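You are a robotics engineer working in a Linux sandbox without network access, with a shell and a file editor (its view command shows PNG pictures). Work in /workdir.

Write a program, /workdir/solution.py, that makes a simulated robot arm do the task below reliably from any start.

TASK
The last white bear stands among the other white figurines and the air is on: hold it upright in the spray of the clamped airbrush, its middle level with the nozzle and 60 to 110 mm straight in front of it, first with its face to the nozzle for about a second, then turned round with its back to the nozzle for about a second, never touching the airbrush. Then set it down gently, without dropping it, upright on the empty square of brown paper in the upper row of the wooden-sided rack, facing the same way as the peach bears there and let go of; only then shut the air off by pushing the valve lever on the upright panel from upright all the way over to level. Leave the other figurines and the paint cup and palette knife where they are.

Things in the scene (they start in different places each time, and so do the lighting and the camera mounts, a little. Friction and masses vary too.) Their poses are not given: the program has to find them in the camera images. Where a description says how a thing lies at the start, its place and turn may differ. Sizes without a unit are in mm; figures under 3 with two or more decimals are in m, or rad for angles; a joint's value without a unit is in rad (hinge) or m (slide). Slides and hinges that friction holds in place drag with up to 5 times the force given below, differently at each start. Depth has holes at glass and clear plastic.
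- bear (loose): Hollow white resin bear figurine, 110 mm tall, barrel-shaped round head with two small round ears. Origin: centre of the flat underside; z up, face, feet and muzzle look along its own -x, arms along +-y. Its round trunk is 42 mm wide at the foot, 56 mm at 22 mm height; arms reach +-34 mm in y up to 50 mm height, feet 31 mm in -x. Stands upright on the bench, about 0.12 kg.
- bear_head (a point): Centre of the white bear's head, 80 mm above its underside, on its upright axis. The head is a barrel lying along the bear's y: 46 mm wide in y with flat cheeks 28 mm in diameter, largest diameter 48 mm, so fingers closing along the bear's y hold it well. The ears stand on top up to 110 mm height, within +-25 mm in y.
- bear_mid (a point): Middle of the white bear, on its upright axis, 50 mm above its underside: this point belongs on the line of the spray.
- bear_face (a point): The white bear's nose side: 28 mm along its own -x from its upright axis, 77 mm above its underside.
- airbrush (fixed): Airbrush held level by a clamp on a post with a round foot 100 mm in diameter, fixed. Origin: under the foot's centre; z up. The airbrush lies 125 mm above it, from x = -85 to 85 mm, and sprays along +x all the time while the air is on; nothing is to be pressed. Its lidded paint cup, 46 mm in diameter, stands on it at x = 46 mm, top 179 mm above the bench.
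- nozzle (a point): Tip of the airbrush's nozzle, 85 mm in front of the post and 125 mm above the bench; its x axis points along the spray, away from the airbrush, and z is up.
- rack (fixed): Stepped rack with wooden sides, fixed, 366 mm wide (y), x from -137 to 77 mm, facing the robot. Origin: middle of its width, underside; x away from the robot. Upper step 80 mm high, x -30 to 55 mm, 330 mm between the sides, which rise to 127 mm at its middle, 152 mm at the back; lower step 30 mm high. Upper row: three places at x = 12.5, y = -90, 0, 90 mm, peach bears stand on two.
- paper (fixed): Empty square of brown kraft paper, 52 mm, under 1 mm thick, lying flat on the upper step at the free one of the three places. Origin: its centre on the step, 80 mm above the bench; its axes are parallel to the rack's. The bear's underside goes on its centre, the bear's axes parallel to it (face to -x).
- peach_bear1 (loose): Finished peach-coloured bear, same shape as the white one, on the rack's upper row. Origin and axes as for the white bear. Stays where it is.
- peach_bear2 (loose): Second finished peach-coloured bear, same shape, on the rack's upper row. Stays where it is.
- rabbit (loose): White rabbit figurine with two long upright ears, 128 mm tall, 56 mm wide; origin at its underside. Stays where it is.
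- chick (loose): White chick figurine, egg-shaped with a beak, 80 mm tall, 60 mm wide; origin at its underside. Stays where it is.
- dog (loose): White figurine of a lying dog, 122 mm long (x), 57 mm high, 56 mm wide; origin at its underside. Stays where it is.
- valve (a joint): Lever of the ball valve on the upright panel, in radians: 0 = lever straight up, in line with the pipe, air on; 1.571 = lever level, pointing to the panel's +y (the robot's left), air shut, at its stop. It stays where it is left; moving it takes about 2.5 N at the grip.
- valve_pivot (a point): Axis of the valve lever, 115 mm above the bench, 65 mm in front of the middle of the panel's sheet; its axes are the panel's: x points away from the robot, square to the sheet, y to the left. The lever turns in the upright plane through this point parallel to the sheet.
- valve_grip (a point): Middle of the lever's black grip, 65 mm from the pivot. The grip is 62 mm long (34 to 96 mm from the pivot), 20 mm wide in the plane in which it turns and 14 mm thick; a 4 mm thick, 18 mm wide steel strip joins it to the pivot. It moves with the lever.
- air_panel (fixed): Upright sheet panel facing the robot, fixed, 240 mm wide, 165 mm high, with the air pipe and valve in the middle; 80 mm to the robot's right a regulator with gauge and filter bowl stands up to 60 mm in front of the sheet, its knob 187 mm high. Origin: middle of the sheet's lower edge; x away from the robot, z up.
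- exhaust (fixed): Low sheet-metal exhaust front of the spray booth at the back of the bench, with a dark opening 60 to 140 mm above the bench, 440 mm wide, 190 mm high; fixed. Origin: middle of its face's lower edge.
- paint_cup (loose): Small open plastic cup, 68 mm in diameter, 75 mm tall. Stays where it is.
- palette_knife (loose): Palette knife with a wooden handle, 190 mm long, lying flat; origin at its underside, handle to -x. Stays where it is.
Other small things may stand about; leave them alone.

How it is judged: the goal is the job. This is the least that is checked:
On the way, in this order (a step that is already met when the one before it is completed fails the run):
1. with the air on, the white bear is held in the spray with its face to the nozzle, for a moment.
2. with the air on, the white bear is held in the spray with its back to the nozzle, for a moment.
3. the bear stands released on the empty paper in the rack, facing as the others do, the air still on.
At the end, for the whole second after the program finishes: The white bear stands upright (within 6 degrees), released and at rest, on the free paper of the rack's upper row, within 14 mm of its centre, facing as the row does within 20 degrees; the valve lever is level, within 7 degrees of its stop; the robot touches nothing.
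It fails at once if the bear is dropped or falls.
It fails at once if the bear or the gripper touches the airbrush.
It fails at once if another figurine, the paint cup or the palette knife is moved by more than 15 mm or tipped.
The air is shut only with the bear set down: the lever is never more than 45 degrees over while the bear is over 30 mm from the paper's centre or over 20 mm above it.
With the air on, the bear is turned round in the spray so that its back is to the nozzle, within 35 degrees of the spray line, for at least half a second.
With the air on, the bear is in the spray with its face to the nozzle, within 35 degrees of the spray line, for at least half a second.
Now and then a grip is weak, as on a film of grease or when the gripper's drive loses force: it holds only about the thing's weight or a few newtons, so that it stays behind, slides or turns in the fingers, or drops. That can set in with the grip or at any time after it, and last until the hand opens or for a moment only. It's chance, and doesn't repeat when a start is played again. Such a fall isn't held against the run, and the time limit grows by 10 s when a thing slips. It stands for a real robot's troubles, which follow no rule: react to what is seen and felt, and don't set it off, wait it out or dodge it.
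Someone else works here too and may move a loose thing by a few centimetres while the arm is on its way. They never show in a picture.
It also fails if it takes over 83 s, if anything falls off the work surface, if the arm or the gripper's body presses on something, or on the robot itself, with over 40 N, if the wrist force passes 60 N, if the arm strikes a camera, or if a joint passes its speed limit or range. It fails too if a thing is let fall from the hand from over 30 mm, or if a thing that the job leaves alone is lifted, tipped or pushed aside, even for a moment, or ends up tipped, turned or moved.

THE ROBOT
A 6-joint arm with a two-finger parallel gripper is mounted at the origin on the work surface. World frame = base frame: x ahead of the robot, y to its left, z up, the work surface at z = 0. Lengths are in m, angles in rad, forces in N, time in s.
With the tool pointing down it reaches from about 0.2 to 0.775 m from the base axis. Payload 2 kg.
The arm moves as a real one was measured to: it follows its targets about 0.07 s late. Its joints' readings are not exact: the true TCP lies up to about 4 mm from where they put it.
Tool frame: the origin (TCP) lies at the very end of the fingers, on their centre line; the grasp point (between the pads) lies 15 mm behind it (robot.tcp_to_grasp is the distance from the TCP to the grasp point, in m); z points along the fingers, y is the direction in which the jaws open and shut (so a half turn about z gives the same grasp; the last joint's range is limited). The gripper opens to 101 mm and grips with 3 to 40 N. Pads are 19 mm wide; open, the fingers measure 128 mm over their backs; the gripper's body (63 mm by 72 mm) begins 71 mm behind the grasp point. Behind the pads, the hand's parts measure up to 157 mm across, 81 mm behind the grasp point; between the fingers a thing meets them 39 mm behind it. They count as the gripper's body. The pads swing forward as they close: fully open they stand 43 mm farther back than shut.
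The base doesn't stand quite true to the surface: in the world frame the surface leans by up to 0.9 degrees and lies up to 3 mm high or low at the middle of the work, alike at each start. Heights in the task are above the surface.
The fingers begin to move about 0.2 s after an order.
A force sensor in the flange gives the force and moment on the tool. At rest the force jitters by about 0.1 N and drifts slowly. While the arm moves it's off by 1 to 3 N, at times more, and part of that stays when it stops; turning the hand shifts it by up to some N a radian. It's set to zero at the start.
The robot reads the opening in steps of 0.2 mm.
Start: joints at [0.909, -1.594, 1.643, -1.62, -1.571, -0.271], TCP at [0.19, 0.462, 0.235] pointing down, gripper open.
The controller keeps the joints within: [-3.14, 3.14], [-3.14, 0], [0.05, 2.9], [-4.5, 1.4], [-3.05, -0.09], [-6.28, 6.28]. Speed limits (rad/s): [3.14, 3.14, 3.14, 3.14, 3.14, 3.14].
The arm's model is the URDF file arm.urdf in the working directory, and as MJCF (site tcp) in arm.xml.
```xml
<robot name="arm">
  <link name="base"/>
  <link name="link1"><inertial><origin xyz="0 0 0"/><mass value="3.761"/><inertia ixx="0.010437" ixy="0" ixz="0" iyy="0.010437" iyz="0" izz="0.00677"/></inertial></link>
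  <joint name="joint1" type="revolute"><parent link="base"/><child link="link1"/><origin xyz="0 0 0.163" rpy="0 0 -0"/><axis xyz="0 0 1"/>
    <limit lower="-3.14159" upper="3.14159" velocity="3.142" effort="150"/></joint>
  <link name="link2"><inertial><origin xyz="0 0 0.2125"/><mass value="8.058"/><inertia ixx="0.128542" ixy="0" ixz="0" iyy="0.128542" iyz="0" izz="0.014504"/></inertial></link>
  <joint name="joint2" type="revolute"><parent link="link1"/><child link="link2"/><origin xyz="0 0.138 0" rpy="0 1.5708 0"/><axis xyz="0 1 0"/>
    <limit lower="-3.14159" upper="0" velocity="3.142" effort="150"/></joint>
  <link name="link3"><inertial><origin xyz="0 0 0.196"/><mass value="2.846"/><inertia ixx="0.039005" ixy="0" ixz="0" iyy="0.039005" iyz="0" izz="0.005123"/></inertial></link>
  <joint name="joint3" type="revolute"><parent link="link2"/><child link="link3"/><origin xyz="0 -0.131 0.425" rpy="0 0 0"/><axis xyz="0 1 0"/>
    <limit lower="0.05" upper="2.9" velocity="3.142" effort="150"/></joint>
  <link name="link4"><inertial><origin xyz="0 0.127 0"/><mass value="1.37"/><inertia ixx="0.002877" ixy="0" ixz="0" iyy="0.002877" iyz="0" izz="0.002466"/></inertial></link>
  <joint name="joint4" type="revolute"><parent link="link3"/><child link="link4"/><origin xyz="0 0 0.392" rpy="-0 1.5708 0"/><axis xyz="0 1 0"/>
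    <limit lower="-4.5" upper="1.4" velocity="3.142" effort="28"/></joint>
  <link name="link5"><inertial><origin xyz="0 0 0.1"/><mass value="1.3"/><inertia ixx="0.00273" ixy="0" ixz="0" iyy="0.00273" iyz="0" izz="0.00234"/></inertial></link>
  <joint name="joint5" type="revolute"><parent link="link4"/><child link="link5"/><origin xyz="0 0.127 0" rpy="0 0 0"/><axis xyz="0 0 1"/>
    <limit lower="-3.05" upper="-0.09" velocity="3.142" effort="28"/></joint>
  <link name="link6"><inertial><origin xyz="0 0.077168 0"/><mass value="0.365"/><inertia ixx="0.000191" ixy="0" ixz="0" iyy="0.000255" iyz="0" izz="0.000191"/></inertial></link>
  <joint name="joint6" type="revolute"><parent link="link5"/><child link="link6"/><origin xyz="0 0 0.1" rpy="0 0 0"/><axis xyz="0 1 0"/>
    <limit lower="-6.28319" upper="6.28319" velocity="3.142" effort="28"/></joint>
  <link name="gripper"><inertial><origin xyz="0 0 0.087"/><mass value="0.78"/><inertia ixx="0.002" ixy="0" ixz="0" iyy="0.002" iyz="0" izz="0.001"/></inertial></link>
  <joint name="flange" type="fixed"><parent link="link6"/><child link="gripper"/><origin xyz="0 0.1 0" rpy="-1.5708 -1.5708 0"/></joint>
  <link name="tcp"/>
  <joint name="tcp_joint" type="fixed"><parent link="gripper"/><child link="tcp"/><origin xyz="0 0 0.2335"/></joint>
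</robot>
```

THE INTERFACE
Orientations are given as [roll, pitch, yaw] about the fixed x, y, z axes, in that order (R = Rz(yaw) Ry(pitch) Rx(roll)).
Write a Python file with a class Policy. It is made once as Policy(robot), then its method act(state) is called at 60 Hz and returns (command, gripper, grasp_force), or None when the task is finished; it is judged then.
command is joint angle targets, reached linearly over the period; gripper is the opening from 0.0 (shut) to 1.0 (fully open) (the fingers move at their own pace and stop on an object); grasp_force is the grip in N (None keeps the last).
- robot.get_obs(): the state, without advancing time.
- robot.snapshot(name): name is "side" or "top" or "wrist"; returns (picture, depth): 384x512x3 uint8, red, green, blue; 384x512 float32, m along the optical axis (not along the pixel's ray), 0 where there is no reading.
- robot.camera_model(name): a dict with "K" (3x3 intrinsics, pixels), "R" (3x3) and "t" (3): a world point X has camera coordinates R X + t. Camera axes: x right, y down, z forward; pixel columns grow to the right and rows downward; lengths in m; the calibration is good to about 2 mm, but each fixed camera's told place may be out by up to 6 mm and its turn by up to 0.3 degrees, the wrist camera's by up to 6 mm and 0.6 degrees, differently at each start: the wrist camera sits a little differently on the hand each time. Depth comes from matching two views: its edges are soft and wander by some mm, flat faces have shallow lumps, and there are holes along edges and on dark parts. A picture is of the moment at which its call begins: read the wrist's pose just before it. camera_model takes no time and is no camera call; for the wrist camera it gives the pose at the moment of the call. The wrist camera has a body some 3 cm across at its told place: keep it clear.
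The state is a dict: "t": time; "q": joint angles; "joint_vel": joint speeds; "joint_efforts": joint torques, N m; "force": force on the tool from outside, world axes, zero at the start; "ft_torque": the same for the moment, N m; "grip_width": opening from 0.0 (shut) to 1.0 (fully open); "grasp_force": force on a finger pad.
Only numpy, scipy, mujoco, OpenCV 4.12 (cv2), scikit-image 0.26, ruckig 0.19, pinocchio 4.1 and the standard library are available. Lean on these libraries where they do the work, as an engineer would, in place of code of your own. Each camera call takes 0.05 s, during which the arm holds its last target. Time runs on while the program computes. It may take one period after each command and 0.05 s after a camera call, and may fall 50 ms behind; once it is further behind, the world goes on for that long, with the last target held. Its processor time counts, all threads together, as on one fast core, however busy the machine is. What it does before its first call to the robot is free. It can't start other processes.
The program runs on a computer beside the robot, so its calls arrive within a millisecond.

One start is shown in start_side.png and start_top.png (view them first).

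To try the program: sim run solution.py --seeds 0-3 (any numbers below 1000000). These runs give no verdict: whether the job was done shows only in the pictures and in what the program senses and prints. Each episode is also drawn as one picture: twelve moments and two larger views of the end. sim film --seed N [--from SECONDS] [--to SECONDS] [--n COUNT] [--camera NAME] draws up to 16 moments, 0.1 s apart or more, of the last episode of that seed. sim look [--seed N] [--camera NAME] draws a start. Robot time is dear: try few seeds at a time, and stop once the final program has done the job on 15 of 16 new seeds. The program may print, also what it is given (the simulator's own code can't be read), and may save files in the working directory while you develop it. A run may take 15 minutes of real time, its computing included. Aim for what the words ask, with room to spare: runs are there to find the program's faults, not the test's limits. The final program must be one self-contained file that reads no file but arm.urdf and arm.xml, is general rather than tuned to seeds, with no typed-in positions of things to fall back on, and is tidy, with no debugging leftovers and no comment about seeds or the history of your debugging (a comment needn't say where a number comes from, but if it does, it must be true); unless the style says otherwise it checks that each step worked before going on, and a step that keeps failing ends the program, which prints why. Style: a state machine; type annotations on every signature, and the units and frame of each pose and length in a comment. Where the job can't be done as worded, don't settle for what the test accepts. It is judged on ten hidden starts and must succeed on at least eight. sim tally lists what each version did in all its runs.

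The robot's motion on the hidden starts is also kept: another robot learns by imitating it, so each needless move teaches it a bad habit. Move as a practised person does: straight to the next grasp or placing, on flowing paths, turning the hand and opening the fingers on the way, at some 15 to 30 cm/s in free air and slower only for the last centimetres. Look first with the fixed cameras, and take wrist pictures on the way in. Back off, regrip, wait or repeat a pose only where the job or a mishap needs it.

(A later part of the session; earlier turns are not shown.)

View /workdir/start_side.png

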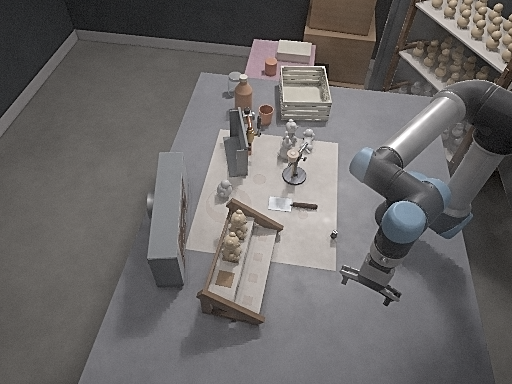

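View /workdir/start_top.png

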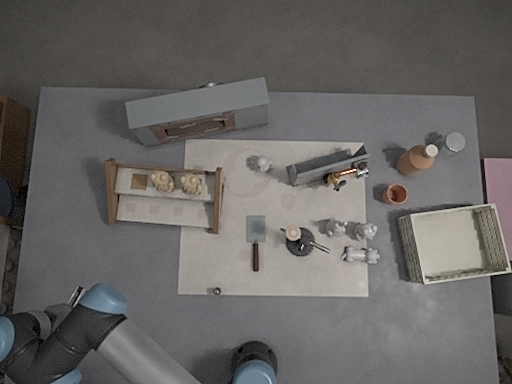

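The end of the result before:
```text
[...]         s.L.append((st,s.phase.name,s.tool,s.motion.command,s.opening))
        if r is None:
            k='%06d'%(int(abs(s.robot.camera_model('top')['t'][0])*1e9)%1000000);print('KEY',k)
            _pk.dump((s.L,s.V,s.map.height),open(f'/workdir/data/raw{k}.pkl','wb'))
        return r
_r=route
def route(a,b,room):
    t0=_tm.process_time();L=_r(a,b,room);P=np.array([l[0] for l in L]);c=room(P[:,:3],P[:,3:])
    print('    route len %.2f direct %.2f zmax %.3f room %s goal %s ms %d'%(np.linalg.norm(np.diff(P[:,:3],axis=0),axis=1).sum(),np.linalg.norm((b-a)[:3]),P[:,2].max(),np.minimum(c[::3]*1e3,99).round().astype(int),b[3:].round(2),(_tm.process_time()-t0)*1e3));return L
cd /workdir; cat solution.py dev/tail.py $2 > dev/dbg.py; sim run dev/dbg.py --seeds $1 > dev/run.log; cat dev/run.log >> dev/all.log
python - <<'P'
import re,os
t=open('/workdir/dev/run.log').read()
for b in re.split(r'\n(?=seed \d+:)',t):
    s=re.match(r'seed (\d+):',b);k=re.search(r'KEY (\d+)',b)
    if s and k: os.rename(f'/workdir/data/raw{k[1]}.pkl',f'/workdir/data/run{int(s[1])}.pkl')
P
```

```bash
cd /workdir; sed -n 1040,1340p solution.py
```

View /workdir/pics/part_1_102.png

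```text
            return not self.airbrush_seen and self.in_view(to_world(self.airbrush, AIRBRUSH_OUTLINE), 0.40, 258)

        def bear_shows() -> bool:
            away = self.distance(self.grip)
            last_row = 235 if away > 0.1 else 290  # from close by it also shows between the fingers
            outline = to_world(self.bear, BEAR_OUTLINE)
            return self.airbrush_seen and away < 0.17 and self.in_view(outline, 0.5, last_row)

        while True:
            yield from self.until(lambda: self.motion.arrived() or airbrush_shows() or bear_shows())
            arrived = self.motion.arrived()
            _, points, white = self.look()
            airbrush = None if self.airbrush_seen else measure_airbrush(points, self.airbrush)
            if airbrush is not None:
                self.airbrush, self.airbrush_seen, self.bench = airbrush, True, airbrush[2, 3]
            self.opening = OPENING
            bear = self.find_near(white) if bear_shows() or arrived and self.airbrush_seen else None
            if bear is not None:
                yield
                self.adopt(bear, points)
                yield
                self.motion.follow(self.way_to(self.over_grip()))
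                return State.DESCEND
            if not arrived:
                yield from self.pause(0.2)
            elif not self.airbrush_seen:
                self.failed("the airbrush is not seen")
                self.motion.follow(self.way_to(np.r_[self.airbrush[:3, 3] + [0.035, 0, 0.275], np.pi, 0]))
            elif self.distance(self.grip) > 0.02:
                return State.REACH
            else:
                self.failed("the bear is not below the hand")
                return State.FIND_BEAR

    def descend(self) -> Steps:
        """Come down round the head, with a last look just above the ears."""
        while True:
            self.motion.legs.append((self.grip, NEAR))
            yield from self.until(lambda: len(self.motion.legs) < 2 and self.motion.lead[2] < self.grip[2] + 0.04)
            _, points, white = self.look()
            bear = self.find_near(white)
            if bear is not None:
                change = np.linalg.inv(self.bear) @ bear
                if np.linalg.norm(to_world(change, BEAR_HEAD) - BEAR_HEAD) < 0.005 and abs(yaw_of(change)) < 0.2:
                    break
            self.halt()
            self.failed("the bear is no longer where it was")
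            yield
            if bear is None:
                return State.FIND_BEAR
            self.adopt(bear, points)
            self.motion.follow([(raised(self.grip, HOVER - 0.01), 1.5 * NEAR)])
        self.grip = pose_of(bear @ np.linalg.inv(self.bear) @ tool_at(self.grip), self.grip[3])
        self.bear = bear
        self.motion.follow([(self.grip, NEAR)])
        yield from self.until(lambda: self.motion.arrived(0.006) or self.force_rise()[2] > 8)
        if self.motion.arrived(0.006):
            return State.CLOSE
        self.halt()
        self.failed("the hand met something on the way down")
        return State.FIND_BEAR

    def close(self) -> Steps:
        """Close the fingers and check that the head is between them."""
        self.opening = 0.0
        yield from self.until(lambda: self.width < HELD_WIDTHS[1] and self.state["grasp_force"] > 0.8 * GRIP_FORCE, 0.8)
        yield from self.pause(0.05)
        if not HELD_WIDTHS[0] < self.width < HELD_WIDTHS[1]:
            self.failed("the fingers did not close on the bear's head")
            return State.FIND_BEAR
        self.held, self.weak, self.parking = np.linalg.inv(self.tool) @ self.bear, False, None
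        self.others.clear()
        self.measure_hold(self.look()[2])
        if not is_upright(self.bear):
            return State.PARK
        return self.to_spray[0] if self.to_spray else State.CARRY

    def spray(self) -> Steps:
        """Hold the bear upright in front of the nozzle, face or back to it, for SPRAY_TIME."""
        facing = np.pi * (self.phase is State.SPRAY_BACK)
        spots = [self.airbrush @ frame(NOZZLE + [reach, 0, 0] - BEAR_MID, facing) for reach in SPRAY_RANGES]
        room = self.map.room_at(np.array(spots)[:, :3, 3] - [0, 0, self.bench + 0.01]) - BEAR_RADIUS
        spot = spots[np.argmax(np.minimum(room, 0.02))]

        goal = self.pose_holding(spot)
        if np.linalg.norm(to_world(self.tool, self.held[:3, 3]) - spot[:3, 3]) < 0.015:
            turns = np.linspace(self.motion.lead[3] - goal[3], 0, 13)[1:]
            poses = [self.pose_holding(spot @ frame((0, 0, 0), turn), goal[3] + turn) for turn in turns]
            self.motion.follow((pose, NEAR) for pose in poses)
        else:
            self.motion.follow(self.way_to(goal, LIFT))
        yield from self.until(self.motion.arrived)
        end = self.state["t"] + SPRAY_TIME - 0.2
        self.check_hold()
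        while self.state["t"] < end:
            yield from self.pause(0.2)
            self.check_hold()
        bear = self.tool @ self.held
        if np.linalg.norm(to_world(bear, BEAR_MID) - to_world(spot, BEAR_MID)) > 0.008 or tilt_of(bear) > 0.1:
            self.failed("the bear is not in the spray")
            return self.phase
        self.to_spray.pop(0)
        return self.to_spray[0] if self.to_spray else State.CARRY

    def carry(self) -> Steps:
        """Take the bear to above the free paper, measuring the paper on the way in."""
        def over_paper() -> Array:
            """Pose over the paper; until that is measured, a little aside so that the bear does not hide it."""
            pose = self.pose_holding(self.paper @ frame((0, 0, RACK_CLEARANCE)))
            aside = 0 if self.paper_seen else 0.015 * (1 + self.failures.get("the paper is not seen", 0))
            return pose - aside * np.array([np.cos(pose[3]), np.sin(pose[3]), 0, 0, 0])

        def paper_shows() -> bool:
            corners = to_world(self.paper, PAPER_OUTLINE)
            rays = to_local(self.tool, corners) - CAMERA
            trunk = to_world(self.held, BEAR_MID / 2) - CAMERA
            unhidden = np.all(np.linalg.norm(np.cross(rays, trunk), axis=1) > 0.033 * np.linalg.norm(rays, axis=1))
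            return self.distance(self.paper[:3, 3]) < 0.15 and unhidden and self.in_view(corners, 0.48, 220)

        resting = np.linalg.norm(to_world(self.tool, self.held[:3, 3]) - self.bear[:3, 3]) < 0.01
        self.motion.follow(self.way_to(over_paper(), LIFT * resting))
        while not self.paper_seen:
            yield from self.until(lambda: paper_shows() or self.motion.arrived())
            view, points, _ = self.look()
            paper = measure_paper(view, points, self.paper)
            if paper is not None:
                self.paper, self.paper_seen = paper, True
                yield
                self.motion.follow(self.way_to(over_paper()))
            elif self.motion.arrived():
                self.failed("the paper is not seen")
                self.motion.follow([(over_paper(), NEAR)])
                yield from self.until(self.motion.arrived)
            else:
                yield from self.pause(0.15)
        yield from self.until(lambda: not self.motion.legs)
        return State.SET_DOWN

    def set_down(self) -> Steps:
        """Lower the bear onto the paper, or the parking place, and feel for the surface."""
        place = self.paper if self.parking is None else self.parking

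        def gap() -> float:
            """Height (m) of the bear's underside over the place."""
            return to_world(self.tool, self.held[:3, 3])[2] - place[2, 3]

        def lower() -> None:
            """Centre the bear over the place and go down in ever slower stages (height in m, speed)."""
            pose = self.pose_holding(place, self.motion.lead[3])
            height = self.motion.lead[2] - pose[2]
            stages = [(max(height - 0.01, 0.035), 2 * NEAR), (0.035, 2 * NEAR), (0.008, NEAR),
                      (-0.002 if self.weak else -0.008, CREEP)]
            self.motion.follow((raised(pose, level), speed) for level, speed in stages if level < max(height, 0))

        def touched() -> bool:
            return self.motion.arrived() or self.force_rise()[2] > (3.0 if gap() < 0.005 else 7.0)

        lower()
        for level in (0.1, 0.07, 0.045, 0.025) if self.weak else (0.07,):
            if gap() > level:
                yield from self.until(lambda: gap() < level or touched())
                if not touched() and self.check_hold():
                    lower()
        yield from self.until(touched)
        self.halt()

        # A bear that gives way in a weak grip is not felt, so the picture decides whether it stands.
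        self.measure_hold(self.look()[2])
        bear = self.tool @ self.held
        square = tilt_of(bear) < 0.1 and np.linalg.norm(bear[:2, 3] - place[:2, 3]) < 0.008
        if gap() < 0.004 and square or not is_upright(place):
            return State.RELEASE
        self.failed("the bear did not come down squarely")
        self.motion.follow([(raised(self.motion.lead, 0.012), NEAR),
                            (raised(self.pose_holding(place, self.motion.lead[3]), 0.015), NEAR)])
        yield from self.until(self.motion.arrived)
        return State.SET_DOWN

    def release(self) -> Steps:
        """Let go and check that the bear stands as it should; a parked bear is then gripped afresh."""
        bear = self.tool @ self.held
        self.bear = frame(bear[:3, 3], yaw_of(bear)) if is_upright(bear) else bear
        self.held, self.opening = None, OPENING
        if not (yield from self.until(lambda: self.width > OPENING - 0.01, 2.0)):
            raise GiveUp("the fingers do not open")
        if self.parking is not None:
            yield from self.pause(0.1)
            bear = self.shape.track(self.look()[2], self.bear, STANDING)
            _, _, _, yaw, lean = self.motion.lead
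            if bear is None or not is_upright(bear) or abs(lean) > 0.4:
                return State.FIND_BEAR
            turn = wrap(2 * (yaw_of(bear) - yaw)) / 2
            self.bear, self.grip = bear, pose_of(tool_at(round_head(bear, yaw + turn, lean)), yaw)
            if abs(turn) > 0.2 or self.distance(self.grip) > 0.015:
                return State.FIND_BEAR
            self.motion.follow([(self.grip, NEAR)])
            yield from self.until(lambda: self.motion.arrived(0.002))
            return State.CLOSE

        start = self.tool[2, 3]
        self.motion.follow([(raised(self.motion.lead, HOVER), 2 * NEAR)])
        yield from self.until(lambda: self.tool[2, 3] > start + 0.005)
        if not self.racked(self.shape.track(self.look()[2], self.bear, STANDING)):
            self.failed("the bear does not stand right on the paper")
            return State.FIND_BEAR
        yield from self.until(lambda: not self.motion.legs)
        return State.REACH_LEVER

    def park(self) -> Steps:
        """Make for the nearest place where a weakly held or fallen bear can be stood up for a new grip."""
        bear = self.tool @ self.held
        if is_upright(self.bear) and np.linalg.norm(bear[:3, 3] - self.bear[:3, 3]) < 0.03:
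            self.halt()
            self.parking = frame((*bear[:2, 3], self.bear[2, 3]), yaw_of(bear))
            return State.SET_DOWN
        if is_upright(self.bear) and not self.to_spray and self.over_rack(bear[:3, 3]):
            return State.CARRY

        ahead = tool_at(self.motion.lead) @ self.held
        spots = self.map.free_spots(to_world(ahead, BEAR_HEAD))
        if is_upright(self.bear):
            self.parking = frame((*spots[0], self.bench), yaw_of(ahead))
            goal = self.pose_holding(self.parking @ frame((0, 0, 0.035)), self.motion.lead[3])
            self.motion.follow(self.way_to(goal))
        else:
            self.parking = self.fallen_parking(spots[:400:40])
            goal = raised(self.pose_holding(self.parking), 0.13)
            self.motion.follow([*self.way_to(np.r_[goal[:4], self.motion.lead[4]], LIFT), (goal, NEAR)])
        yield from self.until(lambda: not self.motion.legs)
        return State.SET_DOWN

    def find_bear(self) -> Steps:
        """After a mishap, open the hand, rise and look for the bear, first close below and then more widely."""
        self.held, self.opening = None, OPENING
        rise = max(self.bear[2, 3] + 0.17 - self.motion.command[2], 0.02)
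        self.motion.follow([(raised(self.motion.command, rise), 2 * NEAR)])
        yield from self.until(self.motion.arrived)
        for shift in (None, -0.06, -0.18, 0.08):  # m along world x from where the bear was last
            if shift is not None:
                x, y = self.bear[:2, 3]
                self.motion.follow(self.way_to(np.array([max(x + shift, 0.3), y, self.bench + 0.3, np.pi, 0])))
                yield from self.until(self.motion.arrived)
            yield from self.until(lambda: self.width > OPENING - 0.002, 1.0)
            _, points, white = self.look()
            bear = self.find_near(white)
            bear = self.find_anywhere(white) if bear is None else bear
            if self.racked(bear):
                return State.REACH_LEVER
            if bear is not None and shift is None and not is_upright(bear):
                self.bear = bear  # it may still be rolling; the next look decides
            elif bear is not None:
                self.adopt(bear, points)
                self.motion.follow(self.way_to(self.over_grip()))
                return State.DESCEND
            elif self.others:
                self.adopt(self.others.pop(0), points)  # the survey's first choice was another figurine
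                return State.REACH
        raise GiveUp("the bear is nowhere to be seen")

    def reach_lever(self) -> Steps:
        """Go to above the lever's far side, shutting the fingers and measuring the panel on the way."""
        self.panel[2, 3] = self.bench
        self.motion.follow(self.way_to(raised(self.lever_pose(0, LEVER_GAP), 0.05)))
        yield from self.until(lambda: self.distance(self.bear[:3, 3]) > 0.06)
        self.opening = 0.0
        outline = to_world(self.panel, PIVOT + [[0, 0, LEVER_LENGTH], [0, 0, 0]])
        while True:
            yield from self.until(lambda: self.motion.arrived() or self.in_view(outline, 0.38, 265))
            panel = measure_panel(self.look()[1], self.panel)
            if panel is not None:
                break
            if self.motion.arrived():
                self.failed("the valve lever is not seen")
            yield from self.pause(0.2)
        self.panel = panel
        self.motion.follow(self.way_to(raised(self.lever_pose(0, LEVER_GAP), 0.05)))
        yield from self.until(lambda: not self.motion.legs)
        return State.PUSH_LEVER

    def push_lever(self) -> Steps:
        """Push the lever along its arc until the stop is felt, lift off and check that it is level."""
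        slow, end = np.pi / 2 - 0.08, np.pi / 2 + 0.14
        self.motion.follow([(self.lever_pose(self.lever, LEVER_GAP), 1.5 * NEAR),
                            *((self.lever_pose(angle), NEAR) for angle in np.linspace(min(self.lever, slow), slow, 16)),
                            (self.lever_pose(end), CREEP)])
        idle = self.force(10)
        level = self.lever_pose(slow)[2]
        yield from self.until(lambda: self.motion.arrived() or np.linalg.norm(self.force() - idle) > 32
                              or self.tool[2, 3] < level and self.force_rise()[2] > 6)
        felt = not self.motion.arrived()
        self.halt()
        self.motion.follow([(raised(self.motion.lead, 0.06), 1.5 * NEAR)])
        yield from self.until(self.motion.arrived)
        angle = measure_lever(self.look()[1], self.panel)
        if angle is not None and angle > np.pi / 2 - (0.09 if felt else 0.04):
            return State.DONE
        self.failed("the lever is not level")
        self.lever = self.lever if angle is None else max(angle - 0.05, 0.0)
        above = self.lever_pose(self.lever, LEVER_GAP)
        self.motion.follow(self.way_to(above))
        yield from self.until(lambda: not self.motion.legs)
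```

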